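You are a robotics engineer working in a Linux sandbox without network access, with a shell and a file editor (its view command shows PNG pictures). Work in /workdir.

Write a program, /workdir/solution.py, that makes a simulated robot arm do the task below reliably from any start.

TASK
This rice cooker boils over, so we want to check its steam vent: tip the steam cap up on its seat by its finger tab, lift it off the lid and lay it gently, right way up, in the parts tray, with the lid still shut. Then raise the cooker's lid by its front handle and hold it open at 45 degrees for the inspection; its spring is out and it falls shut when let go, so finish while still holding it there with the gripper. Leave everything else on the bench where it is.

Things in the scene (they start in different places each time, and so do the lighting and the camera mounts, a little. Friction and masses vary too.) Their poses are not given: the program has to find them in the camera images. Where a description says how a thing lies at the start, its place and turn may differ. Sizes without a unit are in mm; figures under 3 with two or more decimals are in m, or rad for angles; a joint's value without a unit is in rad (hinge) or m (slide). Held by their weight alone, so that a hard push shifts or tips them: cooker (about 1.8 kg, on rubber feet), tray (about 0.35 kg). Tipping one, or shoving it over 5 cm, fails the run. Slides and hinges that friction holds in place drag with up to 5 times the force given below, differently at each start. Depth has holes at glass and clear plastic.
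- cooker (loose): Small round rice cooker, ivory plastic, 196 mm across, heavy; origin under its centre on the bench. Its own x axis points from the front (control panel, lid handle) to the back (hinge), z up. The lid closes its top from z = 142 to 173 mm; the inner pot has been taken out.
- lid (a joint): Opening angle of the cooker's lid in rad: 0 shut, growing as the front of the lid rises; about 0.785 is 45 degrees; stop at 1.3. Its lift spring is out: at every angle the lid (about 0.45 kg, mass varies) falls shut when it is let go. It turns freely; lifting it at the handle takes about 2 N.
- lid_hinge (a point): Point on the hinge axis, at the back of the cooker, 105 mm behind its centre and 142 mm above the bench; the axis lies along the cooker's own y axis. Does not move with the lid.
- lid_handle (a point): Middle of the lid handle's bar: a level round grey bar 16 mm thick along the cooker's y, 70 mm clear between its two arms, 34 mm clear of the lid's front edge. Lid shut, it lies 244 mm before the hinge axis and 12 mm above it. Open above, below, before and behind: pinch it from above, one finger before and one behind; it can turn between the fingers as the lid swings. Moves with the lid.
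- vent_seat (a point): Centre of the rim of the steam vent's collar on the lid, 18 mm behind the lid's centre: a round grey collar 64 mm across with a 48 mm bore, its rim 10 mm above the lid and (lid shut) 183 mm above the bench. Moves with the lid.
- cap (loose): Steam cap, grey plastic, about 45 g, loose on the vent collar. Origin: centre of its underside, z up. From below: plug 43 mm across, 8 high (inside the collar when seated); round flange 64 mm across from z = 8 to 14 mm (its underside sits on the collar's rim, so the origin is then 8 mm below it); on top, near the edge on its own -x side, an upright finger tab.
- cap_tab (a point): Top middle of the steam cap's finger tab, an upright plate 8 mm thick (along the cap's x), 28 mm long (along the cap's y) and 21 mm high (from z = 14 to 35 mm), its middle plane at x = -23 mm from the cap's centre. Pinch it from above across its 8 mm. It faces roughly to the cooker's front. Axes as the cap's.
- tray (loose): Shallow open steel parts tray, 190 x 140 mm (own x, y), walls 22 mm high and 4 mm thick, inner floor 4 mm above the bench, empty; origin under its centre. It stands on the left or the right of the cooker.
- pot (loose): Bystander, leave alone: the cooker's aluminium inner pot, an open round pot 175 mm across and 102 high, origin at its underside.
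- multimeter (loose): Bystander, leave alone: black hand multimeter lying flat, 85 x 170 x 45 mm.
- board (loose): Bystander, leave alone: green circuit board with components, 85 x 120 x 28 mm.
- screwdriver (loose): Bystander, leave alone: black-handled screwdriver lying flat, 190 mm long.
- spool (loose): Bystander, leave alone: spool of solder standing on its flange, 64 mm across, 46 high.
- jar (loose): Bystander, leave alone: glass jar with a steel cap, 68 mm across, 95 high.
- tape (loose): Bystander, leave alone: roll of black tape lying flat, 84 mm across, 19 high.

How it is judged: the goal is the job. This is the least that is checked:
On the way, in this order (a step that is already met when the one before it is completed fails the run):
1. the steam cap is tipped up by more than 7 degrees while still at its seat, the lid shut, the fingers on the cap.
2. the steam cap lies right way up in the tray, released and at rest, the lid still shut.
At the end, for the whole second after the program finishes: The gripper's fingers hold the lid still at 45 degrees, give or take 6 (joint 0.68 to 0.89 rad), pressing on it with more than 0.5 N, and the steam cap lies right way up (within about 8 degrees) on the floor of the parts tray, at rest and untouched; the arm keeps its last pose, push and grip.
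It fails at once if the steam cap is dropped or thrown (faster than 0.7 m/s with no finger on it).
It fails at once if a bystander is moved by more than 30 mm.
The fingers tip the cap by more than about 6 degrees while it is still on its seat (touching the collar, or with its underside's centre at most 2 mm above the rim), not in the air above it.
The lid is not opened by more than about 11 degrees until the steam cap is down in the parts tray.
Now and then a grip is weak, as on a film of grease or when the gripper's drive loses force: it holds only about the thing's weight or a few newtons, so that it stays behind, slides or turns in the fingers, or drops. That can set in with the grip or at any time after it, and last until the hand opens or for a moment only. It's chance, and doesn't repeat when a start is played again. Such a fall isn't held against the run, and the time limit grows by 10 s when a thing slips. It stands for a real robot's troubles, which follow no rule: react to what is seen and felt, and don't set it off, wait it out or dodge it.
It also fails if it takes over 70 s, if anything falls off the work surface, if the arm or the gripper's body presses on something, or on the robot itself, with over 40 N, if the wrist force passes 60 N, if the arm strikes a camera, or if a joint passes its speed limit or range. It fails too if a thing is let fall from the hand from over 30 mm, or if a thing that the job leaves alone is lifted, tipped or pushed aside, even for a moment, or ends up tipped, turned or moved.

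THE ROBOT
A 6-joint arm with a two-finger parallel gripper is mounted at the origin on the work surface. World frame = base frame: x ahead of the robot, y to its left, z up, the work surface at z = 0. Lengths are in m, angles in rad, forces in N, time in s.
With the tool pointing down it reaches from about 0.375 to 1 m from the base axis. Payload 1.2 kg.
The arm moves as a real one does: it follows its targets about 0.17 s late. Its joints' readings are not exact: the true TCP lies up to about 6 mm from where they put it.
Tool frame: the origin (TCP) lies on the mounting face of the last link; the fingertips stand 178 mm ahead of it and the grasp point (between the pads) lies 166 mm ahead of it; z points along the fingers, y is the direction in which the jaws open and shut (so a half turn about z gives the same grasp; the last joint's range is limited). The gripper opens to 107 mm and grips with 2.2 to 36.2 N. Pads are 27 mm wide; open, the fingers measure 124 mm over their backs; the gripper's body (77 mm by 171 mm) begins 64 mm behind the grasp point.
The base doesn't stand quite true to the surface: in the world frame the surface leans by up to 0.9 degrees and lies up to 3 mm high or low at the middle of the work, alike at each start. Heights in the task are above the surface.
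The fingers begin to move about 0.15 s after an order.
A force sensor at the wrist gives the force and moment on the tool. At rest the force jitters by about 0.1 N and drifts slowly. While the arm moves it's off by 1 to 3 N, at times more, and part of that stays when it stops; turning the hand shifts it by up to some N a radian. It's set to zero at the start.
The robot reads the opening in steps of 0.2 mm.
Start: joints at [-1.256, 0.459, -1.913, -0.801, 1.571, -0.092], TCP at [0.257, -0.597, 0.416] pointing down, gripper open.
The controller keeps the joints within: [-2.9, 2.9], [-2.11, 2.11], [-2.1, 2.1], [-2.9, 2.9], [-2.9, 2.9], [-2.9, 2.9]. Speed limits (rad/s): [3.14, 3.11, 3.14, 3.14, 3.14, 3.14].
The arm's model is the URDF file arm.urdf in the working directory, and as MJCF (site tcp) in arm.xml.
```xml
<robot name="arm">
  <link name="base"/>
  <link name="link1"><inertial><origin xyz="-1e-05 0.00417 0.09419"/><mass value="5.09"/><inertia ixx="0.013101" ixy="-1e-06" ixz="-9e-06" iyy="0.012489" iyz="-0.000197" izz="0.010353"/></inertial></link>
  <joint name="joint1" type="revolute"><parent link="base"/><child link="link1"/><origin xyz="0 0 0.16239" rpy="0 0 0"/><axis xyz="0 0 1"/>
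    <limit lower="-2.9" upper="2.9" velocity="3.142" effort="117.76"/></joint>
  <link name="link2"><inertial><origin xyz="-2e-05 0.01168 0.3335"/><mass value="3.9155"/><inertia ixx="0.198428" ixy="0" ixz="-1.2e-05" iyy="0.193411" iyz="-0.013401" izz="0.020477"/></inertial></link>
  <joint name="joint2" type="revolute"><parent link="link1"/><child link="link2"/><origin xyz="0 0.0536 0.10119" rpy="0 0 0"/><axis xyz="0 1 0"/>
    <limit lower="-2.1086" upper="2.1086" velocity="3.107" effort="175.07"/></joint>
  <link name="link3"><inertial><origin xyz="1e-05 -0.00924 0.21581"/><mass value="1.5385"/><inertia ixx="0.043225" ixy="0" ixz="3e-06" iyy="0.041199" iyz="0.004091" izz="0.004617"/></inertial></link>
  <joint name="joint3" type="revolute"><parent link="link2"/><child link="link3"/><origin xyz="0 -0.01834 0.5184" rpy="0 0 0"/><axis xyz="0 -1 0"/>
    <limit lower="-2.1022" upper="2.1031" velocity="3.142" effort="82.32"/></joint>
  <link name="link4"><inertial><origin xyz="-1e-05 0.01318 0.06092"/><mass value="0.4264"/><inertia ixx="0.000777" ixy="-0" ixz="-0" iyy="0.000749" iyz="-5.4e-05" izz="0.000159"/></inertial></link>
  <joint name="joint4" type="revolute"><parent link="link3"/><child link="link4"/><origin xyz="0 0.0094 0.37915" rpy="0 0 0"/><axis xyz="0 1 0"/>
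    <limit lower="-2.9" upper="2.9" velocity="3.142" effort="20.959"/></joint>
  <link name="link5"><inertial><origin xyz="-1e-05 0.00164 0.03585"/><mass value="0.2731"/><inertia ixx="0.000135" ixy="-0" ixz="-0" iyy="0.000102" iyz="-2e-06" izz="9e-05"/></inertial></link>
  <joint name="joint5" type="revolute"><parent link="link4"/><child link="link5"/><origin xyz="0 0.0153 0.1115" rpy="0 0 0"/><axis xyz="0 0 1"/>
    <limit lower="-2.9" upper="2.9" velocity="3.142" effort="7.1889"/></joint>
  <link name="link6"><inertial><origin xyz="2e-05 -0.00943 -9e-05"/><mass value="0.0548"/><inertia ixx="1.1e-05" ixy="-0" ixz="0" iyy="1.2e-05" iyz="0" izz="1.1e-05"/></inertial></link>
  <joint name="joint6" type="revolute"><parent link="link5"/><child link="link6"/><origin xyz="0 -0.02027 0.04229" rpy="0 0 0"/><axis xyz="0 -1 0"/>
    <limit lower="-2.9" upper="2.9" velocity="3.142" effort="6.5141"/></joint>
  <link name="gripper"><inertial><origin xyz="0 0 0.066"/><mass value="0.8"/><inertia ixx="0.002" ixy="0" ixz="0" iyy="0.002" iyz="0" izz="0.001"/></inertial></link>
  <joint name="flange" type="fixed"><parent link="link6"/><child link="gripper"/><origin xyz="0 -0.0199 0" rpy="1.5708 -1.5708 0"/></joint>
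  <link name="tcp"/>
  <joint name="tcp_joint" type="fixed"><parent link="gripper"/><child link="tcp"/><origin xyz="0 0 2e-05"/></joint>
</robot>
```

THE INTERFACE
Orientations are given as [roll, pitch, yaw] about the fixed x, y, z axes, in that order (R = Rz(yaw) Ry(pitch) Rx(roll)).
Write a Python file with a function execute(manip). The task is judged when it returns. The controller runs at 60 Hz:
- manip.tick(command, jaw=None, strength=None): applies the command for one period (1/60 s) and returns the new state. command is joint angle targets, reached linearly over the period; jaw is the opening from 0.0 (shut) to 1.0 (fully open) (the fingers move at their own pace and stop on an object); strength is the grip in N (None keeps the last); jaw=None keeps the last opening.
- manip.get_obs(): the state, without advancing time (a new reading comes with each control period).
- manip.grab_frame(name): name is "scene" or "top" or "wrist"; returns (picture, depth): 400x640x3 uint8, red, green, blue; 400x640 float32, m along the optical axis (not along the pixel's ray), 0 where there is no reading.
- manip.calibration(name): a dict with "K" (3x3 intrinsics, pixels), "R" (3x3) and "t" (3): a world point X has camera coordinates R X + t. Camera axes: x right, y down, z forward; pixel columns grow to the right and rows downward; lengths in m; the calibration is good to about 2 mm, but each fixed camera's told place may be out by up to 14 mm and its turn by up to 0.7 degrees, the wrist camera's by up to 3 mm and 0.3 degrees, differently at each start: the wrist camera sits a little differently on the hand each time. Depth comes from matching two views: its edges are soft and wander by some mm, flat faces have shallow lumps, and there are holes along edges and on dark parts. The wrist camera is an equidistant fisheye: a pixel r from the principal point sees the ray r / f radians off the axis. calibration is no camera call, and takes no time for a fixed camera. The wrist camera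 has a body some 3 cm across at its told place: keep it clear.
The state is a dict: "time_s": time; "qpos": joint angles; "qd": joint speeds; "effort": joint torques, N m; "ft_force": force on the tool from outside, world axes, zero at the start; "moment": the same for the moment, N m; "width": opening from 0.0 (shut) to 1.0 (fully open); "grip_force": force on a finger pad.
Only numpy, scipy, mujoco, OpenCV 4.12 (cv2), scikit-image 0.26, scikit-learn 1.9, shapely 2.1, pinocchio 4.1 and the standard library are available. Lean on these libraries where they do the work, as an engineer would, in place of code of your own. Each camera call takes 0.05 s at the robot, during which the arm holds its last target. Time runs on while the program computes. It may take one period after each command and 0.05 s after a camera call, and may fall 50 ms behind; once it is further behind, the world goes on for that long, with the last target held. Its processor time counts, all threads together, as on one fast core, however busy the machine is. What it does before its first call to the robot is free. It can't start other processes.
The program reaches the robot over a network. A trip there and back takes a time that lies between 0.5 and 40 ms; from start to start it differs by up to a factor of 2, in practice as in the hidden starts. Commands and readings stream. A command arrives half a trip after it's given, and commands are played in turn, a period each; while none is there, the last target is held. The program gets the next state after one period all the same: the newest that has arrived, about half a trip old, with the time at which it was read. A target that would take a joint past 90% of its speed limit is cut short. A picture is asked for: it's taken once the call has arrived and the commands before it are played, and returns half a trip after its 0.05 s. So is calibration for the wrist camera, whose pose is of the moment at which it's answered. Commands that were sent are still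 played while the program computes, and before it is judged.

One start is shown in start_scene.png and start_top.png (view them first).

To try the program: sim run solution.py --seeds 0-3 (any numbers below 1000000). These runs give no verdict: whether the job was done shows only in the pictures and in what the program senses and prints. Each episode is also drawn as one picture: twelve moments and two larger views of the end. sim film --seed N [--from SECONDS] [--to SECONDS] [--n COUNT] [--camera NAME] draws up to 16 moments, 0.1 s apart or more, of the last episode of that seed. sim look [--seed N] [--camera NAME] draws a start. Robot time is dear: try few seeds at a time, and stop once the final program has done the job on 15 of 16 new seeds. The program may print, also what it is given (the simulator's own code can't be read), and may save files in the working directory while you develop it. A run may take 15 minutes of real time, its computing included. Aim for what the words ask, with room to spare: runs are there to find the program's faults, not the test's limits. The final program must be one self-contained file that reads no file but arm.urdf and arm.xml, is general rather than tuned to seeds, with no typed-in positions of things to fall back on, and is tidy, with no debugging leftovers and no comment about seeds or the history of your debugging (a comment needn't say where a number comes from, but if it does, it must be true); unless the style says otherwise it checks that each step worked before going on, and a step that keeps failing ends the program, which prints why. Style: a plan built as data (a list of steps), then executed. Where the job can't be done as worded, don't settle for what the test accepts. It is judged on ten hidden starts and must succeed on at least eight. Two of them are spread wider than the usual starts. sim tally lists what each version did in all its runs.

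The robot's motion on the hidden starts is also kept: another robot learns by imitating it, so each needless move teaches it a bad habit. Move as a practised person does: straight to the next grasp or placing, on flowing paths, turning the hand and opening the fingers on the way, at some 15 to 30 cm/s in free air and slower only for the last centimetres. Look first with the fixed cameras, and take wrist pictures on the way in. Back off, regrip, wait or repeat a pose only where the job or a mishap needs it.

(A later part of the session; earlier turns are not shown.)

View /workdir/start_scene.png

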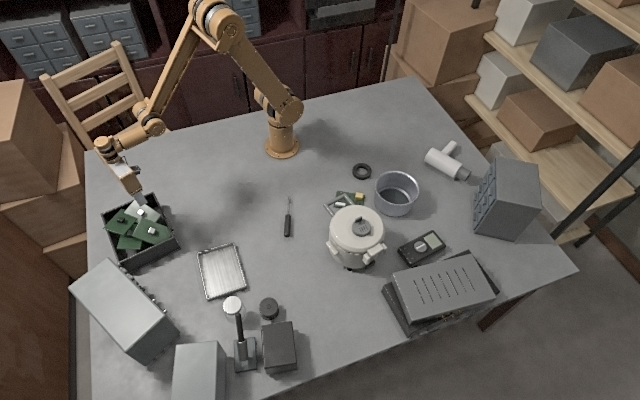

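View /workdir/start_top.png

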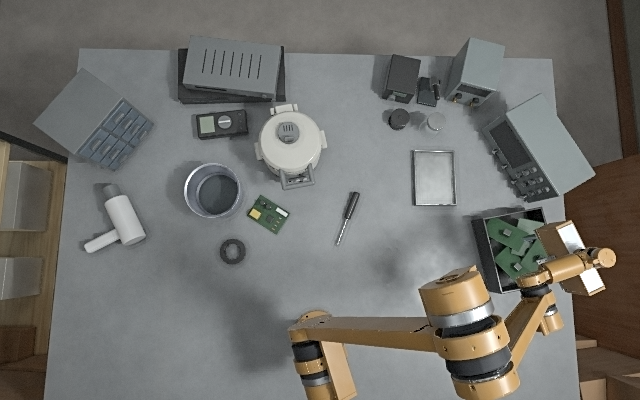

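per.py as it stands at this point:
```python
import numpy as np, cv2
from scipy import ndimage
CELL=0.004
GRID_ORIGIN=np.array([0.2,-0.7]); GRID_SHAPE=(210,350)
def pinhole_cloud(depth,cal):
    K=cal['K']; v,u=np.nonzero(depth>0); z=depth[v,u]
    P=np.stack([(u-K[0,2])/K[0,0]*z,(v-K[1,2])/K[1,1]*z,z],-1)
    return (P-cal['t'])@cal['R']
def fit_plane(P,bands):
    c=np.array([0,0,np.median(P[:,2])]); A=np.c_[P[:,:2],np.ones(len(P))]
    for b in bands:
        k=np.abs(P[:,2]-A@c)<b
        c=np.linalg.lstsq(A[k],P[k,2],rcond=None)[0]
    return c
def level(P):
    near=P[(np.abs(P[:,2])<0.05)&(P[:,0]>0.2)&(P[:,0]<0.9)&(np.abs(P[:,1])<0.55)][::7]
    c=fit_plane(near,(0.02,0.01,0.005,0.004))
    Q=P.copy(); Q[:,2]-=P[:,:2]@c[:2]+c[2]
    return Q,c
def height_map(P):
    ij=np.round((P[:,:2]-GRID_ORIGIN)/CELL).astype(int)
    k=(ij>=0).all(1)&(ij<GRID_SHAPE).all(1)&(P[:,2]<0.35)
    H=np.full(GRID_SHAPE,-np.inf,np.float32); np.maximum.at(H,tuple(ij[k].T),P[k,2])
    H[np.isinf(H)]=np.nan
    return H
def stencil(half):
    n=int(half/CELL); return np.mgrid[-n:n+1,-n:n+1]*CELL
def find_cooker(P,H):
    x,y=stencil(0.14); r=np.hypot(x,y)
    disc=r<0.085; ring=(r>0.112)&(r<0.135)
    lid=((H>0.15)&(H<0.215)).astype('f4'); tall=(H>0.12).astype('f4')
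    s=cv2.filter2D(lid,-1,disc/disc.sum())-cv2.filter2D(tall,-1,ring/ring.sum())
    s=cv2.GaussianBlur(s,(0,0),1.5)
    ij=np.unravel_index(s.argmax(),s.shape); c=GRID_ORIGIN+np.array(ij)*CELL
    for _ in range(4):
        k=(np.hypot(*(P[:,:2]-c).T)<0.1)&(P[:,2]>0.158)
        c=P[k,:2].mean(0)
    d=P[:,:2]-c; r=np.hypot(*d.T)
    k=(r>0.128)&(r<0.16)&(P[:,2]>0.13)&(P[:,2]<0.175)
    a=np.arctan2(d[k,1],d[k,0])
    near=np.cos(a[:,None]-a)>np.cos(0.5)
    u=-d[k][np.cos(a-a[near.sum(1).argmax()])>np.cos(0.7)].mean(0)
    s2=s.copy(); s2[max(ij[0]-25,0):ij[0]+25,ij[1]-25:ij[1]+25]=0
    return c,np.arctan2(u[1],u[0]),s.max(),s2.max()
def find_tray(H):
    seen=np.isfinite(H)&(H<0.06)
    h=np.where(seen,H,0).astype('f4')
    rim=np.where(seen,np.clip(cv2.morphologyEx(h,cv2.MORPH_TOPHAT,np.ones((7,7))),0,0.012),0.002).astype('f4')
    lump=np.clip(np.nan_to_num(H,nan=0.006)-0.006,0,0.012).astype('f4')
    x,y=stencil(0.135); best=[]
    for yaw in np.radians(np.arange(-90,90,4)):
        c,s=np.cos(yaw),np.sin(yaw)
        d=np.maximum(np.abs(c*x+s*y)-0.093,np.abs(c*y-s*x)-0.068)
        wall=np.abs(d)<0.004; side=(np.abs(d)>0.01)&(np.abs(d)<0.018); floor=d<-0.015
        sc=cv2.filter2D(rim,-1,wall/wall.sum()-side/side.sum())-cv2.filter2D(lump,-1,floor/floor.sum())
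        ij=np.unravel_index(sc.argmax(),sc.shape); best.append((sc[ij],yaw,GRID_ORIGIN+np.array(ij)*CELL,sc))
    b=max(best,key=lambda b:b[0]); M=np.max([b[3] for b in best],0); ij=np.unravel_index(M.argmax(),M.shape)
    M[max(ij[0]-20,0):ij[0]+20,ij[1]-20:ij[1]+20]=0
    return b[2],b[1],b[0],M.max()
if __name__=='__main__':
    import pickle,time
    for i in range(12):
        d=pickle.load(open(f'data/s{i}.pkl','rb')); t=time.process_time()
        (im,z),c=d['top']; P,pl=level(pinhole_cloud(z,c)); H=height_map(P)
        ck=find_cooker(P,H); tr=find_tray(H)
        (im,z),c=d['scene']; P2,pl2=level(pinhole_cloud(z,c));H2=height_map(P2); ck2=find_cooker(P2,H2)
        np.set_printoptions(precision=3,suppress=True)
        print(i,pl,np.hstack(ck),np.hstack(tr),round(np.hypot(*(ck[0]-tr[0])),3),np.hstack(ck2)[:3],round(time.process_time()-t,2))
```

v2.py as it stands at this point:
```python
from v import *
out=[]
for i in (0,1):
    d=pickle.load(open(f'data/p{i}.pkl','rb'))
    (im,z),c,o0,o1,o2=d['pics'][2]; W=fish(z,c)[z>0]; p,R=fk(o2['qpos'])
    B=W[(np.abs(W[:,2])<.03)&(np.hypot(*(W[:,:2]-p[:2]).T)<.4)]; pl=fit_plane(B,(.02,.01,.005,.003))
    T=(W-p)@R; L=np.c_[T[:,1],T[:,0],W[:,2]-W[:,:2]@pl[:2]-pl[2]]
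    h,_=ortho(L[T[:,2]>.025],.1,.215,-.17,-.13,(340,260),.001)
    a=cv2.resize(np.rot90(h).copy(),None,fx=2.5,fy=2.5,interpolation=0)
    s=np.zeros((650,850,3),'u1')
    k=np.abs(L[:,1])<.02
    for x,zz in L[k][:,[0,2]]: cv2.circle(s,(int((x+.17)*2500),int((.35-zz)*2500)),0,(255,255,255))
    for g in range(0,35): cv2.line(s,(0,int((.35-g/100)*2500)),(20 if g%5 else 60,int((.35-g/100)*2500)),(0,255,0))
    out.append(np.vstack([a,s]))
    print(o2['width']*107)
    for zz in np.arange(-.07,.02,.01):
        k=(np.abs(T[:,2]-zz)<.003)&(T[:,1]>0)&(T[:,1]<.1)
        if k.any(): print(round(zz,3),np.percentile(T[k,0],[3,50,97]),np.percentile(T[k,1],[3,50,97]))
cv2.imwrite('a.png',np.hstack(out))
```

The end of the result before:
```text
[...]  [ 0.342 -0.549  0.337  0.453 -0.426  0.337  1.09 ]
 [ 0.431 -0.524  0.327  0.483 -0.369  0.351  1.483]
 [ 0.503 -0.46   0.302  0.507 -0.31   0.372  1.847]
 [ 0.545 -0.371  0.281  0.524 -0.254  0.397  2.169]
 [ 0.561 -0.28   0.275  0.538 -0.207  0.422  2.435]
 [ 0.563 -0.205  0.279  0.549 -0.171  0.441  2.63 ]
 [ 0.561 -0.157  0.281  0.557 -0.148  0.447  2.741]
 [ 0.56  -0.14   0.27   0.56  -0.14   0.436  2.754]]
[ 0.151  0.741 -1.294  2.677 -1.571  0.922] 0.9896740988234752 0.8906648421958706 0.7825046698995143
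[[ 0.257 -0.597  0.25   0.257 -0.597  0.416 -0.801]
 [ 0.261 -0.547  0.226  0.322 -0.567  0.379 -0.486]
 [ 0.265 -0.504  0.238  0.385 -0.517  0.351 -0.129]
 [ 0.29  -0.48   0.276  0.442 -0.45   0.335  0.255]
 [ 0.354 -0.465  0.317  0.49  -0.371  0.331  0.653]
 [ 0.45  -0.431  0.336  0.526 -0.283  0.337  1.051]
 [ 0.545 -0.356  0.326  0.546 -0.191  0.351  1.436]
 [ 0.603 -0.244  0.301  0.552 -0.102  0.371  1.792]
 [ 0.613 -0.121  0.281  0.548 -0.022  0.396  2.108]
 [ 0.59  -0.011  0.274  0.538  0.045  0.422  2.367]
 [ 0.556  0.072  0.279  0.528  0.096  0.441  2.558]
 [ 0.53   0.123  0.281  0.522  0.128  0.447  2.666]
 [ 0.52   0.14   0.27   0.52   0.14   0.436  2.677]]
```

```bash
cd /workdir; cat > solution.py <<'E'
"""Take the steam cap off a rice cooker, lay it in the parts tray, then hold the lid at 45 degrees.

The job is the list PLAN at the end of the file. Poses are 4x4 matrices in the bench frame: the
robot's base frame, levelled to the work surface as the wrist camera sees it. The hand's pose is
that of its grasp point. Units are m, rad, N and s.
"""
import itertools
from collections import Counter, namedtuple

import cv2
import mujoco
import numpy as np
from scipy import ndimage
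from scipy.interpolate import BSpline, CubicHermiteSpline, CubicSpline
from scipy.optimize import least_squares, lsq_linear
from scipy.spatial.transform import Rotation

cv2.setNumThreads(1)

# Robot
DT = 1 / 60
GRASP_DEPTH = 0.166
FINGERTIP = 0.012
FULL_OPENING = 0.107
SHUTTER_TIME = 0.05
JOINT_LOW = np.array([-2.85, -2.05, -2.07, -2.86, -2.85, -2.85])
JOINT_HIGH = np.array([2.85, 2.05, -0.25, 2.86, 2.85, 2.85])
# In its start posture the wrist can't point the hand down within 0.6 m of the base. All the work
# is done with the wrist folded back under the forearm, in postures like this one.
FOLDED = np.array([0.0, 0.8, -1.3, 2.6, -np.pi / 2, 0.0])

# Motion
CRUISE, LOOK_SPEED, TOUCH_SPEED = 0.28, 0.11, 0.02
ACCELERATION = 0.7
JOINT_SPEED = 2.0
TURN_RADIUS = 0.08          # path length that one radian of turning counts for
HOVER = 0.07                # the wrist picture is taken this far above a grasp or placing
TRAVEL_HEIGHT = 0.255
BUMP_FORCE = 12.0

# Things
LID_TOP, SEAT_X, SEAT_Z = 0.173, 0.018, 0.175
HINGE = np.array([0.105, 0.0, 0.142])
BAR = HINGE + [-0.244, 0.0, 0.012]
BAR_RADIUS, BAR_ARM_Y = 0.008, 0.0415
FLANGE_RADIUS, FLANGE_UNDER, FLANGE_TOP = 0.032, 0.008, 0.014
TAB_X, TAB_TOP, TAB_HALF = -0.023, 0.035, np.array([0.004, 0.014])
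TRAY_HALF, TRAY_FLOOR = np.array([0.093, 0.068]), 0.004

# Job
TAB_GRIP = np.array([TAB_X, 0.0, FLANGE_TOP + 0.004 + FINGERTIP])
BAR_GRIP = BAR - [0.0, 0.0, 0.006]
TAB_OPENING, BAR_OPENING = 0.034, 0.042
TAB_FORCE, BAR_FORCE = 18.0, 18.0
TIP_ANGLE, LID_ANGLE = np.radians(15), np.radians(45)
MAX_TRIES = 4

UP = np.array([0.0, 0.0, 1.0])
CELL = 0.004


class Mishap(Exception):
    """A step didn't have its effect."""


# ---------------------------------------------------------------------------------------- geometry

def pose(position=(0, 0, 0), rotvec=(0, 0, 0)):
    T = np.eye(4)
    T[:3, :3] = Rotation.from_rotvec(rotvec).as_matrix()
    T[:3, 3] = position
    return T


def upright(x, y, z, yaw):
    return pose((x, y, z), (0, 0, yaw))


def standing_on(normal, position):
    """The pose at a position whose z axis is turned onto a normal by the shortest way."""
    axis = np.cross(UP, normal)
    return pose(position, axis / np.sinc(np.arccos(min(normal[2], 1.0)) / np.pi))


def pitched(pivot, angle):
    """A turn about the y axis through a pivot; a positive angle raises the -x side."""
    return pose(pivot, (0, angle, 0)) @ pose(-np.asarray(pivot))


def raised(T, height):
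    return pose(height * UP) @ T


def outof(T, points):
    return points @ T[:3, :3].T + T[:3, 3]


def into(T, points):
    return (points - T[:3, 3]) @ T[:3, :3]


def yaw_of(T):
    return np.arctan2(T[1, 0], T[0, 0])


def tilt_of(T):
    return np.arccos(np.clip(T[2, 2], -1, 1))


def turn_between(A, B):
    return Rotation.from_matrix(B[:3, :3] @ A[:3, :3].T).as_rotvec()


def pinch(point, side):
    """The hand in a thing's frame: pointing down at a point, jaws along the thing's x."""
    T = pose(point)
    T[:3, :3] = [[0, side, 0], [side, 0, 0], [0, 0, -1]]
    return T


def radius(points):
    return np.hypot(points[:, 0], points[:, 1])


def between(values, low, high):
    return (values > low) & (values < high)


def around(points, centre, reach):
    return points[radius(points[:, :2] - centre[:2]) < reach]


def thinned(points, count):
    return points[::len(points) // count + 1]


def running_length(steps):
    return np.r_[0.0, np.cumsum(steps)]


def curve(start, vias, goal, turn_share=0.75):
    """Poses on a smooth path guided by via points; the hand turns in the first part of it."""
    controls = np.array([start[:3, 3], *vias, goal[:3, 3]])
    knots = np.r_[0, 0, np.linspace(0, 1, len(controls) - 1), 1, 1]
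    points = BSpline(knots, controls, 2)(np.linspace(0, 1, 6 * len(controls)))
    length = running_length(np.linalg.norm(np.diff(points, axis=0), axis=1))
    share = np.minimum(length / (turn_share * length[-1]), 1)
    turn = turn_between(start, goal)
    return [pose(p, turn * s * s * (3 - 2 * s)) @ pose(rotvec=turn_between(np.eye(4), start))
            for p, s in zip(points, share)]


# -------------------------------------------------------------------------------------- perception

def fit_plane(points, bands):
    """The frame of a near-level plane, fitted to the points within ever narrower bands of it."""
    A = np.c_[points[:, :2], np.ones(len(points))]
    c = np.array([0, 0, np.median(points[:, 2])])
    for band in bands:
        near = np.abs(points[:, 2] - A @ c) < band
        c = np.linalg.lstsq(A[near], points[near, 2], rcond=None)[0]
    normal = np.array([-c[0], -c[1], 1])
    return standing_on(normal / np.linalg.norm(normal), c[2] * UP)


def fit_bench(points):
    low = points[::11]
    low = low[(np.abs(low[:, 2]) < 0.04) & between(low[:, 0], 0.15, 0.9) & (np.abs(low[:, 1]) < 0.6)]
    return fit_plane(low, (0.02, 0.008, 0.004, 0.003)) if len(low) > 1000 else np.eye(4)


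def main_plane(points, tolerance=0.0012):
    """Upward normal and centroid of the plane that holds the most points (RANSAC)."""
    points = thinned(points, 600)
    a, b, c = points[np.random.default_rng(0).integers(len(points), size=(3, 120))]
    normals = np.cross(b - a, c - a)
    size = np.linalg.norm(normals, axis=1)
    inside = np.abs(points @ normals.T - (a * normals).sum(1)) < tolerance * size
    members = points[inside[:, inside.sum(0).argmax()]]
    centroid = members.mean(0)
    normal = np.linalg.svd(members - centroid, full_matrices=False)[2][2]
    return normal * np.sign(normal[2]), centroid


class HeightMap:
    """The highest point seen in each cell of a rectangle of the bench; NaN where there is none."""

    def __init__(self, points, low, high):
        self.origin = np.array(low)
        shape = np.ceil((np.array(high) - low) / CELL).astype(int)
        cells = self.cell(points)
        keep = ((cells >= 0) & (cells < shape)).all(1)
        self.z = np.full(shape, -1, np.float32)
        np.maximum.at(self.z, tuple(cells[keep].T), points[keep, 2].astype(np.float32))
        self.z[self.z == -1] = np.nan

    def cell(self, points):
        return np.round((points[:, :2] - self.origin) / CELL).astype(int)

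    def peak(self, score):
        cell = np.unravel_index(score.argmax(), score.shape)
        return score[cell], self.origin + np.array(cell) * CELL

    def columns(self, above):
        """The tops (x, y, z) of everything taller than a height."""
        z = cv2.medianBlur(np.nan_to_num(self.z), 3)
        cells = np.argwhere(z > above)
        return np.c_[self.origin + cells * CELL, z[tuple(cells.T)]]


def stencil(half):
    n = int(half / CELL)
    return np.mgrid[-n:n + 1, -n:n + 1] * CELL


def mean_under(image, *masks):
    """The image's mean under the first mask, less its mean under any second one."""
    kernel = sum(sign * mask / mask.sum() for sign, mask in zip((1, -1), masks))
    return cv2.filter2D(image.astype(np.float32), -1, kernel.astype(np.float32))


def find_cooker(heights):
    """Where a free-standing disc of the lid's size and height is."""
    r = np.hypot(*stencil(0.14))
    score = (mean_under(between(heights.z, 0.155, 0.215), r < 0.085)
             - mean_under(heights.z > 0.12, between(r, 0.112, 0.135)))
    best, centre = heights.peak(cv2.GaussianBlur(score, (0, 0), 1.5))
    if best < 0.6:
        raise Mishap("the cooker is not in sight")
    return centre


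def fit_cooker(points, guess):
    """The shut cooker's pose from the outline of its lid and the bar and arms of its handle."""
    points = around(points[between(points[:, 2], 0.145, 0.18)], guess, 0.2)
    lid = thinned(around(points[points[:, 2] > 0.166], guess, 0.125), 1500)
    if len(lid) < 200:
        raise Mishap("the shut lid is not in sight")
    centre = least_squares(lambda c: np.maximum(radius(lid[:, :2] - c) - 0.08, 0), guess[:2],
                           loss="soft_l1", f_scale=0.01, x_scale=0.01, max_nfev=12).x

    offsets = points[between(points[:, 2], 0.15, 0.168), :2] - centre
    offsets = thinned(offsets[between(radius(offsets), 0.128, 0.16)], 300)
    if len(offsets) < 15:
        raise Mishap("the lid's handle is not in sight")
    ways = offsets / radius(offsets)[:, None]
    together = ways @ ways.T > np.cos(0.6)
    front = offsets[together[together.sum(1).argmax()]].mean(0)
    start = np.r_[centre, 0.0, np.arctan2(-front[1], -front[0])]

    local = into(upright(*start), points)
    handle = thinned(points[between(local[:, 0], -0.16, -0.105) & (np.abs(local[:, 1]) < 0.06)
                            & (local[:, 2] > BAR[2] + 0.002)], 600)

    def misfit(v):
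        x, y, z = into(upright(*v), handle).T
        off_bar = np.hypot(x - BAR[0], z - BAR[2]) - BAR_RADIUS
        off_arm = np.hypot(np.maximum(np.abs(np.abs(y) - BAR_ARM_Y) - 0.003, 0), z - BAR[2] - 0.007)
        off_lid = np.maximum(radius(lid[:, :2] - v[:2]) - 0.088, 0)
        return np.r_[np.minimum(np.abs(off_bar), off_arm), 0.5 * off_lid]

    return upright(*least_squares(misfit, start, loss="soft_l1", f_scale=0.001, max_nfev=15,
                                  x_scale=(0.01, 0.01, 0.01, 0.1)).x)


def find_tray(heights, yaws):
    """The pose of the tray, found as a thin rectangular ridge round an empty floor."""
    seen = heights.z < 0.06
    low = np.where(seen, heights.z, 0).astype(np.float32)
    ridge = np.minimum(cv2.morphologyEx(low, cv2.MORPH_TOPHAT, np.ones((7, 7))), 0.012)
    ridge[~seen] = 0.002
    x, y = stencil(0.135)
    found = []
    for yaw in yaws:
        c, s = np.cos(yaw), np.sin(yaw)
        outside = np.maximum(np.abs(c * x + s * y) - TRAY_HALF[0], np.abs(c * y - s * x) - TRAY_HALF[1])
        score = mean_under(ridge, np.abs(outside) < 0.004, between(np.abs(outside), 0.01, 0.018))
        found.append((*heights.peak(score), yaw))
    best, centre, yaw = max(found, key=lambda f: f[0])
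    return upright(*centre, 0.0, yaw) if best > 0.0035 else None


def fit_flange(points, guess):
    """The cap's pose but for its yaw, from the top of its flange near a guessed pose, or None."""
    points = around(points, guess[:3, 3], 0.07)
    local = into(guess, points)
    core = points[(radius(local) < 0.026) & (np.abs(local[:, 2] - FLANGE_TOP) < 0.016)]
    if len(core) < 100:
        return None
    normal, centroid = main_plane(core)
    plane = standing_on(normal, centroid)
    local = into(plane, points)
    local = local[radius(local) < 0.05]
    top = thinned(local[np.abs(local[:, 2]) < 0.0018], 600)
    beside = thinned(local[between(local[:, 2], -0.03, -0.008)], 600)

    def misfit(c):
        return np.r_[np.maximum(radius(top[:, :2] - c) - (FLANGE_RADIUS - 0.003), 0),
                     np.maximum(FLANGE_RADIUS - radius(beside[:, :2] - c), 0)]

    centre = least_squares(misfit, np.zeros(2), loss="soft_l1", f_scale=0.002, x_scale=0.01,
                           max_nfev=12).x
    reach = radius(top[:, :2] - centre)
    if np.mean(reach < FLANGE_RADIUS + 0.002) < 0.8 or np.mean(reach > 0.025) < 0.12:
        return None
    return plane @ pose((*centre, -FLANGE_TOP))


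def fit_cap(points, guess):
    """The pose of a cap that lies tab up near a guessed pose, or None."""
    flange = fit_flange(points, guess)
    if flange is None:
        return None
    local = into(flange, around(points, flange[:3, 3], 0.06))
    tab = local[between(local[:, 2], TAB_TOP - 0.006, TAB_TOP + 0.004) & between(radius(local), 0.012, 0.038)]
    if len(tab) < 15:
        return None
    middle = np.median(tab, axis=0)

    def misfit(v):
        off = np.abs(into(upright(v[0], v[1], 0, v[2]), tab)[:, :2] - (TAB_X, 0)) - (TAB_HALF - 0.002)
        return np.r_[np.maximum(off, 0).ravel(), 0.15 * np.sqrt(len(tab)) * v[:2]]

    x, y, yaw = least_squares(misfit, (0, 0, np.arctan2(-middle[1], -middle[0])), loss="soft_l1",
                              f_scale=0.002, x_scale=(0.01, 0.01, 0.3), max_nfev=12).x
    return flange @ upright(x, y, 0, yaw)


def new_lumps(points, before):
    """Rough poses of cap-sized things that stand where the first picture showed nothing."""
    now = HeightMap(points, before.origin, before.origin + (np.array(before.z.shape) - 0.5) * CELL)
    ground = cv2.dilate(cv2.medianBlur(np.nan_to_num(before.z), 3), np.ones((3, 3)))
    fresh = between(now.z - ground, 0.006, 0.05)
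    score = mean_under(fresh, np.hypot(*stencil(0.032)) < 0.03)
    peaks = np.argwhere((score == ndimage.maximum_filter(score, 15)) & (score > 0.35))
    lumps = []
    for i, j in sorted(peaks, key=lambda cell: -score[tuple(cell)])[:6]:
        patch = np.s_[max(i - 6, 0):i + 7, max(j - 6, 0):j + 7]
        top = np.median(now.z[patch][fresh[patch]])
        lumps.append(pose((*(now.origin + np.array([i, j]) * CELL), top - FLANGE_TOP)))
    return lumps


def measure_lid(points, cooker):
    """The lid's angle: the turn about the hinge that puts most points on its flat top."""
    local = thinned(into(cooker, around(points[points[:, 2] > 0.16], cooker[:3, 3], 0.2)), 4000)
    angles = np.radians(np.arange(0, 70, 0.5))
    counts = []
    for angle in angles:
        shut = into(pitched(HINGE, angle), local)
        r = radius(shut)
        top = LID_TOP - 0.1 * np.maximum(r - 0.045, 0)
        counts.append(np.sum((r < 0.08) & (np.abs(shut[:, 2] - top) < 0.003)))
    if max(counts) < 100:
        raise Mishap("the lid is not in sight")
    return angles[ndimage.gaussian_filter1d(np.array(counts, float), 2).argmax()]


# ------------------------------------------------------------------------------------------- robot

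class Robot:
    """Kinematics, smooth motion along paths, the gripper and the cameras."""

    def __init__(self, manip):
        self.model = mujoco.MjModel.from_xml_path("arm.xml")
        self.data = mujoco.MjData(self.model)
        self.manip = manip
        self.bench = np.eye(4)
        self.state = manip.get_obs()
        self.target = np.array(self.state["qpos"])
        self.speed = 0.0
        self.heading = UP
        self.opening, self.strength = FULL_OPENING, TAB_FORCE

        told = manip.calibration("wrist")
        self.mount = np.linalg.inv(self.hand_at(self.target)) @ self.camera_pose(told)
        x, y = self.pixel_grid(told["K"])
        off_axis = np.minimum(np.hypot(x, y), 1.4)
        stretch = 1 / (np.sinc(off_axis / np.pi) ** -1 * np.cos(off_axis))
        self.wrist_rays = np.dstack([x * stretch, y * stretch, np.ones_like(x)]).astype(np.float32)

    # Kinematics

    def hand_at(self, q):
        return np.linalg.inv(self.bench) @ self.hand_in_base(q)

    def hand_in_base(self, q):
        self.data.qpos[:] = q
        mujoco.mj_kinematics(self.model, self.data)
        T = np.eye(4)
        T[:3, :3] = self.data.site_xmat[0].reshape(3, 3)
        T[:3, 3] = self.data.site_xpos[0] + GRASP_DEPTH * T[:3, 2]
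        return T

    @property
    def hand(self):
        return self.hand_at(self.target)

    def solve(self, goal, q):
        """Joint angles for a pose. At a joint's limit the hand keeps the place and leans."""
        goal = self.bench @ goal
        weights = np.array([1, 1, 1, 0.01, 0.01, 0.01])
        jacobian = np.zeros((6, 6))
        for _ in range(25):
            T = self.hand_in_base(q)
            mujoco.mj_comPos(self.model, self.data)
            mujoco.mj_jac(self.model, self.data, jacobian[:3], jacobian[3:], T[:3, 3].copy(),
                          self.model.site_bodyid[0])
            error = np.r_[goal[:3, 3] - T[:3, 3], turn_between(T, goal)]
            step = np.linalg.solve(jacobian, error)
            if np.any(q + step > JOINT_HIGH) or np.any(q + step < JOINT_LOW):
                step = lsq_linear(jacobian * weights[:, None], error * weights, method="bvls",
                                  bounds=(JOINT_LOW - q, JOINT_HIGH - q), tol=1e-14).x
            size = np.abs(step).max()
            q = q + step / max(1, size / 0.4)
            if size < 0.003:
                break
        return q

    def posture_for(self, goal):
        """Folded-wrist joint angles for a pose with the hand pointing about down."""
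        q = FOLDED.copy()
        q[0] = np.arctan2(goal[1, 3], goal[0, 3]) - 0.1
        q[5] = (yaw_of(self.hand_at(q)) - yaw_of(goal) + np.pi) % (2 * np.pi) - np.pi
        return self.solve(goal, np.clip(q, JOINT_LOW, JOINT_HIGH))

    def reaches(self, goal, q):
        T = self.hand_at(q)
        return (np.linalg.norm(T[:3, 3] - goal[:3, 3]) < 0.001
                and np.linalg.norm(turn_between(T, goal)) < np.radians(3))

    def outline(self, q):
        """Centres and radii of spheres along the undersides of the hand, camera and wrist."""
        hand = self.hand_at(q)
        body = [(x, y, -0.064) for x in (-0.0385, 0.0385) for y in np.linspace(-0.0855, 0.0855, 5)]
        joint, axis = self.data.xanchor[3], self.data.xaxis[3]
        wrist = [joint + along * axis for along in (0.02, -0.04, -0.09)] + [self.data.xanchor[4]]
        centres = np.vstack([outof(hand, np.array([*body, self.mount[:3, 3]])),
                             into(self.bench, np.array(wrist))])
        return centres, np.r_[np.zeros(len(body)), 0.025, np.full(len(wrist), 0.035)]

    # Motion

    def tick(self):
        self.state = self.manip.tick(self.target, jaw=self.opening / FULL_OPENING, strength=self.strength)

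    def dwell(self, seconds, watch=None):
        self.speed = 0.0
        for _ in range(round(seconds / DT)):
            self.tick()
            if watch:
                watch()

    def move(self, poses, **options):
        joints = [self.target]
        for T in poses[1:]:
            joints.append(self.solve(T, joints[-1]))
        self.follow(np.array(joints), **options)

    def follow(self, joints, cruise=CRUISE, short_by=0.0, end_speed=None, watch=None):
        """Run along a joint path, easing in at its end unless an end speed is given.

        With short_by the path is left that far before its end, still moving. When watch raises a
        Mishap the arm brakes along the path before the Mishap is passed on.
        """
        hands = [self.hand_at(q) for q in joints]
        steps = np.array([np.hypot(np.linalg.norm(B[:3, 3] - A[:3, 3]),
                                   TURN_RADIUS * np.linalg.norm(turn_between(A, B)))
                          for A, B in zip(hands, hands[1:])])
        length = running_length(np.maximum(steps, 1e-6))
        path = CubicSpline(length, joints)
        end = max(length[-1] - short_by, 0.0)

        s = np.linspace(0, end, 200)
        limit = np.minimum(cruise, JOINT_SPEED / np.abs(path(s, 1)).max(1))
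        limit = np.minimum(limit, np.sqrt(4.0 / (np.abs(path(s, 2)).max(1) + 1e-6)))
        if end_speed is None:
            limit = np.minimum(limit, TOUCH_SPEED + 3.5 * (end - s))
        else:
            limit[-1] = min(limit[-1], end_speed)
        braking = 2 * ACCELERATION * s
        limit = np.sqrt(np.minimum.accumulate((limit ** 2 + braking)[::-1])[::-1] - braking)

        done, mishap = 0.0, None
        while done < end and not (mishap and self.speed <= 0):
            change = -2 * ACCELERATION if mishap else ACCELERATION
            self.speed = np.clip(self.speed + change * DT, 0, np.interp(done, s, limit))
            done = min(done + self.speed * DT, length[-1])
            self.target = path(done)
            self.tick()
            if watch and not mishap:
                try:
                    watch()
                except Mishap as seen:
                    mishap = seen
        way = self.hand_at(path(done))[:3, 3] - self.hand_at(path(done - 0.001))[:3, 3]
        self.heading = way / (np.linalg.norm(way) + 1e-9)
        if end_speed is None or mishap:
            self.speed = 0.0
        if mishap:
            raise mishap

    def fold_wrist_towards(self, goal):
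        """Swing from the start to a pose, folding the wrist on the way and arriving from above."""
        start, end = self.target, self.posture_for(goal)
        lift = (self.solve(raised(self.hand, 0.01), start) - start) / 0.01
        sink = (self.solve(raised(goal, -0.01), end) - end) / 0.01
        path = CubicHermiteSpline((0, 1), (start, end), (end - start + 0.45 * lift, 0.3 * sink))
        joints = path(np.sin(np.linspace(0, np.pi / 2, 40)[:-1]).tolist() + [1.0])
        self.follow(np.clip(joints, JOINT_LOW, JOINT_HIGH), cruise=0.33, end_speed=LOOK_SPEED)

    def ahead(self, distance):
        """A via point that keeps the hand's present direction of travel."""
        return self.hand[:3, 3] + distance * self.heading

    def descend(self, goal, watch=None):
        """Flow on from the present motion into a short straight approach to a pose."""
        back = -goal[:3, 2] * min(0.035, 0.5 * np.linalg.norm(self.hand[:3, 3] - goal[:3, 3]))
        vias = [self.ahead(0.008), goal[:3, 3] + back, goal[:3, 3] + 0.4 * back]
        self.move(curve(self.hand, vias, goal, 0.6), watch=watch)

    # Gripper and force

    @property
    def width(self):
        return self.state["width"] * FULL_OPENING

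    def close(self, strength):
        """Shut the fingers and wait until they press on something and stand still."""
        self.opening, self.strength = 0.0, strength
        widths = []
        for _ in range(round(1.5 / DT)):
            self.dwell(DT)
            widths.append(self.width)
            if len(widths) > 18 and np.ptp(widths[-5:]) < 0.0005 and widths[0] - self.width > 0.004:
                break

    def release(self, opening):
        held = self.width
        self.opening = opening
        for _ in range(round(0.8 / DT)):
            self.dwell(DT)
            if self.width > min(held + 0.008, opening - 0.002):
                break

    def bump_watch(self, limit):
        """A watch for a force that departs from its recent level."""
        level = np.array(self.state["ft_force"], float)

        def watch():
            change = self.state["ft_force"] - level
            level[:] += 0.02 * change
            if np.linalg.norm(change) > limit:
                raise Mishap(f"the hand met a force of {np.linalg.norm(change):.0f} N")
        return watch

    # Cameras

    @staticmethod
    def camera_pose(calibration):
        T = np.eye(4)
        T[:3, :3], T[:3, 3] = calibration["R"], calibration["t"]
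        return np.linalg.inv(T)

    @staticmethod
    def pixel_grid(K):
        rows, columns = np.indices((400, 640))
        return (columns - K[0][2]) / K[0][0], (rows - K[1][2]) / K[1][1]

    def fixed_view(self, name):
        """What a fixed camera sees, as points with heights above the bench."""
        depth = self.manip.grab_frame(name)[1]
        told = self.manip.calibration(name)
        x, y = self.pixel_grid(told["K"])
        points = outof(self.camera_pose(told), np.dstack([x * depth, y * depth, depth])[depth > 0])
        points[:, 2] = into(fit_bench(points), points)[:, 2]
        return points[between(points[:, 2], -0.03, 0.3)]

    def wrist_view(self):
        """What the wrist camera sees besides the hand, and the hand's pose at that moment."""
        before = self.state
        depth = self.manip.grab_frame("wrist")[1]
        after = self.state = self.manip.get_obs()
        times = before["time_s"], max(after["time_s"], before["time_s"] + SHUTTER_TIME)
        q = CubicHermiteSpline(times, (before["qpos"], after["qpos"]),
                               (before["qd"], after["qd"]))(times[1] - SHUTTER_TIME)

        seen = outof(self.mount.astype(np.float32), (self.wrist_rays * depth[..., None]).reshape(-1, 3))
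        valid = depth.ravel() > 0
        x, y, z = np.abs(seen[:, 0]), np.abs(seen[:, 1]), seen[:, 2]
        if self.width > 0.025:
            self.centre_mount(seen, valid & (x < 0.008) & between(z, -0.025, 0.0))
        own = valid & (((x < 0.018) & (y < self.width / 2 + 0.013) & (z < FINGERTIP - 0.002))
                       | ((x < 0.06) & (y < 0.1) & (z < -0.045)))
        own = cv2.dilate(own.reshape(depth.shape).astype(np.uint8), np.ones((7, 7))).ravel() > 0

        hand = self.hand_at(q)
        seen = seen[valid & ~own & (depth.ravel() < 0.8)]
        level = fit_bench(outof(hand, seen[::3]))
        self.bench = self.bench @ level
        hand = np.linalg.inv(level) @ hand
        return outof(hand, seen), hand

    def centre_mount(self, seen, level_with_pads):
        """Take out the camera's sideways mounting error: the pads lie evenly about the hand's axis."""
        y = seen[level_with_pads, 1]
        pads = [y[np.abs(y - side * self.width / 2) < 0.005] for side in (-1, 1)]
        if min(map(len, pads)) > 20:
            error = (np.median(pads[0]) + np.median(pads[1])) / 2
            self.mount[1, 3] -= error
            seen[:, 1] -= error


# --------------------------------------------------------------------------------------------- job

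class Job:
    """What is known about the scene, and the steps that act on it."""

    def __init__(self, robot):
        self.robot = robot
        self.first_points = self.first_centre = self.obstacles = None
        self.cooker = self.tray = self.cap = None
        self.cap_seated = True
        self.side = 1               # which way round the jaws are on the thing at hand
        self.spot = None            # where the cap is to lie, in the tray's frame
        self.cap_in_hand = None
        self.lid_angle = 0.0

    # Helpers

    @property
    def seat(self):
        return self.cooker @ pose((SEAT_X, 0, SEAT_Z))

    def tab_grasp(self, cap):
        return cap @ pinch(TAB_GRIP, self.side)

    def bar_grasp(self, angle):
        """The hand on the handle at a lid angle; it stays upright, so the front finger bears the lid."""
        bar = outof(pitched(HINGE, angle), BAR)
        return self.cooker @ pinch(bar + BAR_GRIP - BAR, self.side)

    def choose_side(self, thing):
        """Of the two equal grasps take the one that turns the last joint less."""
        def twist(side):
            q = self.robot.posture_for(thing @ pinch((0, 0, 0), side))
            return abs(q[5] - self.robot.target[5]) + 10 * (abs(q[5]) > 2.4)
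        self.side = min((1, -1), key=twist)

    def clearance(self, q):
        centres, radii = self.robot.outline(q)
        offset = centres[:, None] - around(self.obstacles, centres[0], 0.45)
        offset[..., 2] = np.maximum(offset[..., 2], 0)
        return (np.linalg.norm(offset, axis=2).min(1, initial=1.0) - radii).min()

    def choose_spot(self):
        """The place and turn of the cap in the tray that leave the arm room with the least detour."""
        options = itertools.product((0, -0.02, 0.02, -0.04, 0.04), (0, -0.014, 0.014),
                                    np.radians((0, -25, 25, -50, 50, -75, 75, -100, 100)))
        best = (0.006, None)
        for x, y, turn in sorted(options, key=lambda o: np.hypot(o[0], o[1]) + 0.04 * abs(o[2])):
            spot = upright(x, y, TRAY_FLOOR, yaw_of(self.cap) - yaw_of(self.tray) + turn)
            grasp = self.tab_grasp(self.tray @ spot)
            q = self.robot.posture_for(grasp)
            if self.robot.reaches(raised(grasp, 0.0), q) and abs(q[5] - self.robot.target[5]) < 2.6:
                best = max(best, (self.clearance(q), spot), key=lambda b: b[0])
                if best[0] > 0.028:
                    break
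        if best[1] is None:
            raise Mishap("the arm has no room to lay the cap in the tray")
        self.spot = best[1]

    def in_tray(self, cap):
        x, y, z = into(self.tray, cap[:3, 3])
        return (np.all(np.abs([x, y]) < TRAY_HALF - 0.02) and abs(z - TRAY_FLOOR) < 0.006
                and tilt_of(cap) < np.radians(6))

    def cap_watch(self):
        if self.robot.width < TAB_HALF[0]:
            raise Mishap("the cap slipped from the fingers")

    def bar_watch(self):
        if self.robot.width < 1.5 * BAR_RADIUS:
            raise Mishap("the handle slipped from the fingers")

    def arch_to(self, goal, watch=None):
        """Rise, cross over the cooker's height and come down towards a pose as far as the hover."""
        here, there = self.robot.hand[:3, 3], goal[:3, 3]
        near = np.linalg.norm(here[:2] - there[:2]) < 0.06
        height = max(there[2] + HOVER + 0.015, here[2] + 0.02, 0 if near else TRAVEL_HEIGHT)
        vias = [np.r_[here[:2], height], np.r_[there[:2], height]]
        if here[2] < height - 0.12:
            vias.insert(0, here + 0.03 * UP)
        self.robot.move(curve(self.robot.hand, vias, raised(goal, HOVER), 0.85),
                        end_speed=LOOK_SPEED, watch=watch)

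    # Steps

    def survey(self):
        for camera in ("top", "scene"):
            points = self.robot.fixed_view(camera)
            heights = HeightMap(points, (0.15, -0.85), (1.0, 0.85))
            if camera == "top":
                self.cooker = fit_cooker(points, find_cooker(heights))
                self.first_points, self.first_centre = points, self.cooker[:3, 3].copy()
                self.obstacles = heights.columns(0.035)[::2]
            self.tray = find_tray(HeightMap(points, (0.15, -0.65), (0.85, 0.65)),
                                  np.radians(np.arange(-90, 90, 5)))
            if self.tray is not None:
                self.cap = self.seat
                return
        raise Mishap("the tray is not in sight")

    def reach_for_cap(self):
        self.choose_side(self.cap)
        self.robot.opening = TAB_OPENING
        grasp = self.tab_grasp(self.cap)
        if self.robot.target[4] > 0:
            self.robot.fold_wrist_towards(raised(grasp, HOVER))
        else:
            self.arch_to(grasp)

    def pinch_tab(self):
        robot = self.robot
        points, _ = robot.wrist_view()
        if self.cap_seated:
            self.register(fit_cooker(points, self.cooker[:3, 3]))
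            self.cap = self.seat
        cap = fit_cap(points, self.cap)
        if cap is None:
            raise Mishap("the cap's tab is not in sight")
        self.cap = cap
        self.side = 1 if robot.hand[:3, 1] @ cap[:3, 0] > 0 else -1
        grasp = self.tab_grasp(cap)
        if not self.cap_seated and self.clearance(robot.posture_for(grasp)) < 0.004:
            raise Mishap("the hand has no room where the cap lies")
        robot.descend(grasp, robot.bump_watch(BUMP_FORCE))
        robot.opening = 0.0
        robot.dwell(DT)
        self.choose_spot()
        robot.close(TAB_FORCE)
        if abs(robot.width - 2 * TAB_HALF[0]) > 0.003:
            raise Mishap(f"the fingers shut to {1000 * robot.width:.0f} mm, not on the tab")

    def register(self, cooker):
        """Move what the fixed camera found by its error, which the wrist camera's cooker shows."""
        error = np.r_[cooker[:2, 3] - self.first_centre[:2], 0]
        self.first_points += error
        self.obstacles += error
        self.first_centre += error
        self.tray = pose(error) @ self.tray
        self.cooker = cooker

    def tip_cap(self):
        """Draw the tab forward, so that the cap rocks up on its front edge."""
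        if not self.cap_seated:
            return
        robot = self.robot
        edge = (-FLANGE_RADIUS, 0, FLANGE_UNDER)
        caps = [self.cap @ pitched(edge, -a) for a in np.linspace(0, TIP_ANGLE, 8)]
        robot.move([self.tab_grasp(cap) for cap in caps], cruise=0.05, end_speed=0.03, watch=self.cap_watch)
        robot.dwell(0.08, self.cap_watch)
        cap = fit_flange(robot.wrist_view()[0], caps[-1])
        if cap is None or tilt_of(cap) < np.radians(9):
            raise Mishap("the cap did not tip up")

    def carry_cap(self):
        self.arch_to(self.tab_grasp(self.tray @ self.spot), self.cap_watch)

    def lay_cap_down(self):
        robot = self.robot
        points, hand = robot.wrist_view()
        nominal = hand @ np.linalg.inv(pinch(TAB_GRIP, self.side))
        cap = fit_flange(points, nominal)
        if cap is None:
            raise Mishap("the cap is not seen in the hand")
        cap = cap @ upright(0, 0, 0, yaw_of(np.linalg.inv(cap) @ nominal))

        centre = self.tray[:2, 3]
        low = around(points[points[:, 2] < 0.04], centre, 0.2)
        tray = find_tray(HeightMap(low, centre - 0.16, centre + 0.16),
                         yaw_of(self.tray) + np.radians((-3, 0, 3)))
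        if tray is not None and np.linalg.norm(tray[:2, 3] - centre) < 0.04:
            self.tray = tray
        floor = into(self.tray, low)
        floor = floor[np.all(np.abs(floor[:, :2]) < TRAY_HALF - 0.015, axis=1), 2]
        sink = TRAY_FLOOR - np.median(floor) if len(floor) > 200 else 0.0

        self.cap = raised(self.tray @ self.spot, -sink - 0.0003)
        bump = robot.bump_watch(BUMP_FORCE)
        robot.descend(self.cap @ np.linalg.inv(cap) @ hand, lambda: (self.cap_watch(), bump()))
        robot.dwell(0.1)
        robot.release(TAB_OPENING)

    def leave_cap(self):
        robot = self.robot
        here = robot.hand
        self.cap_seated = False
        robot.move(curve(here, [here[:3, 3] + 0.03 * UP], raised(here, 0.06)), end_speed=0.18)
        cap = fit_cap(robot.wrist_view()[0], self.cap)
        if cap is None or not self.in_tray(cap):
            raise Mishap("the cap does not lie right way up in the tray")
        self.cap = cap

    def reach_for_handle(self):
        self.choose_side(self.cooker @ pose(BAR))
        self.robot.opening = BAR_OPENING
        self.arch_to(self.bar_grasp(0.0))

    def pinch_handle(self):
        robot = self.robot
        self.cooker = fit_cooker(robot.wrist_view()[0], self.cooker[:3, 3])
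        robot.descend(self.bar_grasp(0.0), robot.bump_watch(BUMP_FORCE))
        robot.close(BAR_FORCE)
        if abs(robot.width - 2 * BAR_RADIUS) > 0.003:
            raise Mishap(f"the fingers shut to {1000 * robot.width:.0f} mm, not on the handle")

    def swing_lid(self, angle):
        bump = self.robot.bump_watch(2 * BUMP_FORCE)
        self.robot.move([self.bar_grasp(a) for a in np.linspace(self.lid_angle, angle, 16)],
                        cruise=0.16, watch=lambda: (self.bar_watch(), bump()))
        self.lid_angle = angle

    def raise_lid(self):
        self.lid_angle = 0.0
        self.swing_lid(LID_ANGLE)

    def hold_lid(self):
        for _ in range(3):
            self.robot.dwell(0.3, self.bar_watch)
            angle = measure_lid(self.robot.wrist_view()[0], self.cooker)
            self.bar_watch()
            if abs(angle - LID_ANGLE) < np.radians(2.5):
                print(f"holding the lid at {np.degrees(angle):.1f} degrees")
                return
            self.swing_lid(self.lid_angle + np.clip(LID_ANGLE - angle, -0.15, 0.15))
        raise Mishap(f"the lid stays at {np.degrees(angle):.0f} degrees")

    # Recoveries: each returns the step to go on with

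    def look_again(self):
        return Job.survey

    def recover_cap(self):
        """Let go, rise and find where the cap has come to lie."""
        robot = self.robot
        robot.release(TAB_OPENING)
        here = robot.hand
        view = pose(np.r_[here[:2, 3], max(here[2, 3], min(here[2, 3] + 0.09, TRAVEL_HEIGHT + 0.03))])
        view = view @ upright(0, 0, 0, yaw_of(here) - np.pi / 2) @ pinch((0, 0, 0), 1)
        robot.move(curve(here, [(here[:3, 3] + raised(view, 0.002)[:3, 3]) / 2], raised(view, 0.002)))
        robot.dwell(0.3)
        before = HeightMap(self.first_points, (0.15, -0.85), (1.0, 0.85))

        def search():
            points = robot.wrist_view()[0]
            caps = (fit_cap(points, guess) for guess in [self.seat, *new_lumps(points, before)])
            return next((cap for cap in caps if cap is not None), None)

        cap = search()
        if cap is None:
            lumps = [lump for camera in ("top", "scene")
                     for lump in new_lumps(robot.fixed_view(camera), before)[:1]]
            for lump in lumps:
                view[:3, 3] = np.r_[lump[:2, 3], TRAVEL_HEIGHT - HOVER + 0.02]
                self.arch_to(view)
                cap = search()
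                if cap is not None:
                    break
        if cap is None or tilt_of(cap) > np.radians(35):
            raise Mishap("the cap is nowhere to be seen with its tab up")
        self.cap = cap
        self.cap_seated = np.linalg.norm(cap[:3, 3] - self.seat[:3, 3]) < 0.006
        return Job.reach_for_handle if self.in_tray(cap) else Job.reach_for_cap

    def recover_handle(self):
        """Let the lid down if it is still held, then let go for a fresh grip."""
        robot = self.robot
        if 1.5 * BAR_RADIUS < robot.width < 2.5 * BAR_RADIUS:
            x, _, z = into(self.cooker, robot.hand[:3, 3]) + BAR - BAR_GRIP - HINGE
            self.lid_angle = np.arctan2(z, -x) - np.arctan2(*(BAR - HINGE)[[2, 0]] * (1, -1))
            if self.lid_angle > 0.02:
                self.swing_lid(0.0)
        robot.release(BAR_OPENING)
        return Job.reach_for_handle


Step = namedtuple("Step", "action recovery")

PLAN = [
    Step(Job.survey, Job.look_again),
    Step(Job.reach_for_cap, Job.recover_cap),
    Step(Job.pinch_tab, Job.recover_cap),
    Step(Job.tip_cap, Job.recover_cap),
    Step(Job.carry_cap, Job.recover_cap),
    Step(Job.lay_cap_down, Job.recover_cap),
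    Step(Job.leave_cap, Job.recover_cap),
    Step(Job.reach_for_handle, Job.recover_handle),
    Step(Job.pinch_handle, Job.recover_handle),
    Step(Job.raise_lid, Job.recover_handle),
    Step(Job.hold_lid, Job.recover_handle),
]


def execute(manip):
    job = Job(Robot(manip))
    actions = [step.action for step in PLAN]
    failures = Counter()
    index = 0
    while index < len(PLAN):
        step = PLAN[index]
        name = step.action.__name__.replace("_", " ")
        try:
            step.action(job)
            index += 1
        except Mishap as mishap:
            failures[index] += 1
            print(f"{name}: {mishap}")
            if failures[index] >= MAX_TRIES:
                print(f"giving up: '{name}' failed {MAX_TRIES} times")
                return
            try:
                index = actions.index(step.recovery(job))
            except Mishap as dead_end:
                print(f"giving up: {dead_end}")
                return
E
cat > t.py <<'E'
import pickle,time,numpy as np
from solution import *
np.set_printoptions(precision=4,suppress=True,linewidth=160)
class Fake:
    def __init__(s,d): s.d=d; s.o=d['obs']
    def get_obs(s): return s.o
    def calibration(s,n): return s.d[n][1]
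    def grab_frame(s,n): return s.d[n][0]
for i in range(12):
    f=Fake(pickle.load(open(f'data/s{i}.pkl','rb'))); t=time.process_time(); j=Job(Robot(f)); j.survey(); t=time.process_time()-t
    j.choose_side(j.cap); j.robot.target=j.robot.posture_for(j.tab_grasp(j.cap)); t1=time.process_time(); j.choose_spot(); t1=time.process_time()-t1
    q=j.robot.posture_for(j.tab_grasp(j.tray@j.spot))
    print(i,j.cooker[:3,3],round(yaw_of(j.cooker),3),j.tray[:2,3],round(yaw_of(j.tray),2),j.side,j.spot[:2,3],round(yaw_of(j.tray@j.spot)-yaw_of(j.cap),2),q,round(j.clearance(q),3),round(t,2),round(t1,3))
for i in (0,1):
    f=Fake(pickle.load(open(f'data/s{i}.pkl','rb'))); d=pickle.load(open(f'data/p{i}.pkl','rb')); r=Robot(f)
    for k in range(5):
        f.d['wrist']=(d['pics'][k][0],None); r.state=d['pics'][k][2]; f.o=d['pics'][k][3]
        t=time.process_time(); P,h=r.wrist_view(); t1=time.process_time()
        try: c=fit_cooker(P,d['ck'][0]); t2=time.process_time(); cap=fit_cap(P,c@pose((SEAT_X,0,SEAT_Z))); t3=time.process_time()
        except Mishap as e: print(e); continue
        rel=np.linalg.inv(c)@cap
        print(r.mount[1,3].round(4),c[:3,3],yaw_of(c).round(3),rel[:3,3],yaw_of(rel).round(3),tilt_of(rel).round(3),np.diff([t,t1,t2,t3]),measure_lid(P,c))
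E
python t.py
```

```text
0 [ 0.5596 -0.1409 -0.0007] -0.76 [ 0.438 -0.306] -0.26 -1 [0. 0.] 0.0 [-0.7206  0.9981 -1.5044  2.2099 -1.5708 -1.5313] 0.054 0.57 0.003
1 [ 0.5726  0.0496 -0.0002] 0.783 [0.366 0.334] 0.0 1 [0. 0.] 0.0 [ 0.6104  0.9555 -1.6331  2.1239 -1.5708  1.398 ] 0.163 0.55 0.002
2 [ 0.5777 -0.1042 -0.0007] -0.808 [ 0.386 -0.278] -0.17 -1 [0. 0.] -0.0 [-0.7476  0.9362 -1.6944  2.0818 -1.5708 -1.51  ] 0.11 0.52 0.002
3 [ 0.6004 -0.1243 -0.0006] -0.305 [ 0.554 -0.394] 0.0 -1 [0. 0.] 0.0 [-0.7202  1.2222 -0.9058  2.5845 -1.5708 -1.986 ] 0.053 0.53 0.003
4 [ 0.5722 -0.0591 -0.0009] -0.734 [0.506 0.246] 0.0 -1 [0. 0.] 0.0 [ 0.3826  1.0515 -1.3528  2.3081 -1.5708 -0.4544] 0.101 0.52 0.002
5 [ 0.5166  0.1436 -0.0003] -0.336 [ 0.53  -0.322] -0.17 -1 [0. 0.] 0.0 [-0.6545  1.1139 -1.1842  2.4143 -1.5708 -1.8893] 0.076 0.52 0.002
6 [ 0.5936 -0.144  -0.0014] -0.17 [ 0.366 -0.302] 0.17 1 [0. 0.] 0.0 [-0.8473  0.9378 -1.6894  2.0852 -1.5708  0.8932] 0.063 0.52 0.001
7 [ 0.573  -0.0264 -0.0006] -0.142 [0.442 0.426] -0.09 -1 [0. 0.] 0.0 [ 0.6971  1.1176 -1.1745  2.4203 -1.5708 -0.7317] 0.078 0.52 0.002
8 [ 0.5853  0.0049 -0.0003] 0.151 [ 0.434 -0.33 ] -0.17 1 [0. 0.] 0.0 [-0.7948  1.0195 -1.4426  2.2503 -1.5708  0.6252] 0.109 0.52 0.002
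9 [ 0.5849  0.0263 -0.0007] 0.022 [ 0.314 -0.366] -0.26 -1 [-0.04   0.014] -0.44 [-1.0544  0.9072 -1.7923  2.0129 -1.5708 -2.2106] 0.031 0.52 0.076
10 [ 0.5879  0.0424 -0.0003] -0.582 [0.526 0.438] -0.09 -1 [ 0.    -0.014] 0.0 [ 0.6226  1.2439 -0.8513  2.6172 -1.5708 -0.3664] 0.031 0.52 0.005
11 [ 0.6185  0.0236 -0.0008] -0.816 [0.362 0.314] 0.0 -1 [0. 0.] 0.0 [ 0.637   0.962  -1.6127  2.1376 -1.5708 -0.1176] 0.15 0.53 0.002
-0.0032 [ 0.5583 -0.1434  0.0004] -0.748 [ 0.0183 -0.0011  0.1753] 0.228 0.008 [0.0409 0.0495 0.0614] 0.0
-0.0033 [ 0.5581 -0.1439  0.0004] -0.75 [ 0.018  -0.0004  0.1752] 0.244 0.008 [0.0496 0.0608 0.0489] 0.0
-0.0034 [ 0.5585 -0.143   0.0004] -0.746 [ 0.0182 -0.0017  0.1751] 0.204 0.005 [0.0627 0.0502 0.049 ] 0.0
-0.0033 [ 0.5587 -0.1437  0.0002] -0.751 [ 0.0173 -0.0011  0.1752] 0.237 0.005 [0.0439 0.0479 0.0352] 0.0
-0.0032 [ 0.5579 -0.1444  0.0003] -0.77 [ 0.0181 -0.0005  0.1753] 0.226 0.012 [0.046  0.0483 0.035 ] 0.0
-0.0003 [ 0.5889  0.0311 -0.    ] 0.781 [ 0.0175 -0.0017  0.1752] -0.083 0.008 [0.0337 0.0615 0.0487] 0.0
-0.0003 [0.5885 0.0316 0.    ] 0.788 [ 0.0178 -0.0024  0.1752] -0.095 0.003 [0.0347 0.0616 0.0472] 0.0
-0.0003 [ 0.5899  0.0311 -0.0002] 0.775 [ 0.0175 -0.0007  0.1751] -0.084 0.004 [0.0463 0.0494 0.0606] 0.0
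-0.0003 [0.5899 0.0285 0.    ] 0.771 [ 0.0163 -0.0002  0.175 ] -0.094 0.004 [0.0336 0.0603 0.0481] 0.0
-0.0003 [0.5901 0.0282 0.0001] 0.771 [0.0169 0.0005 0.1747] -0.081 0.013 [0.0335 0.0627 0.0483] 0.0
```

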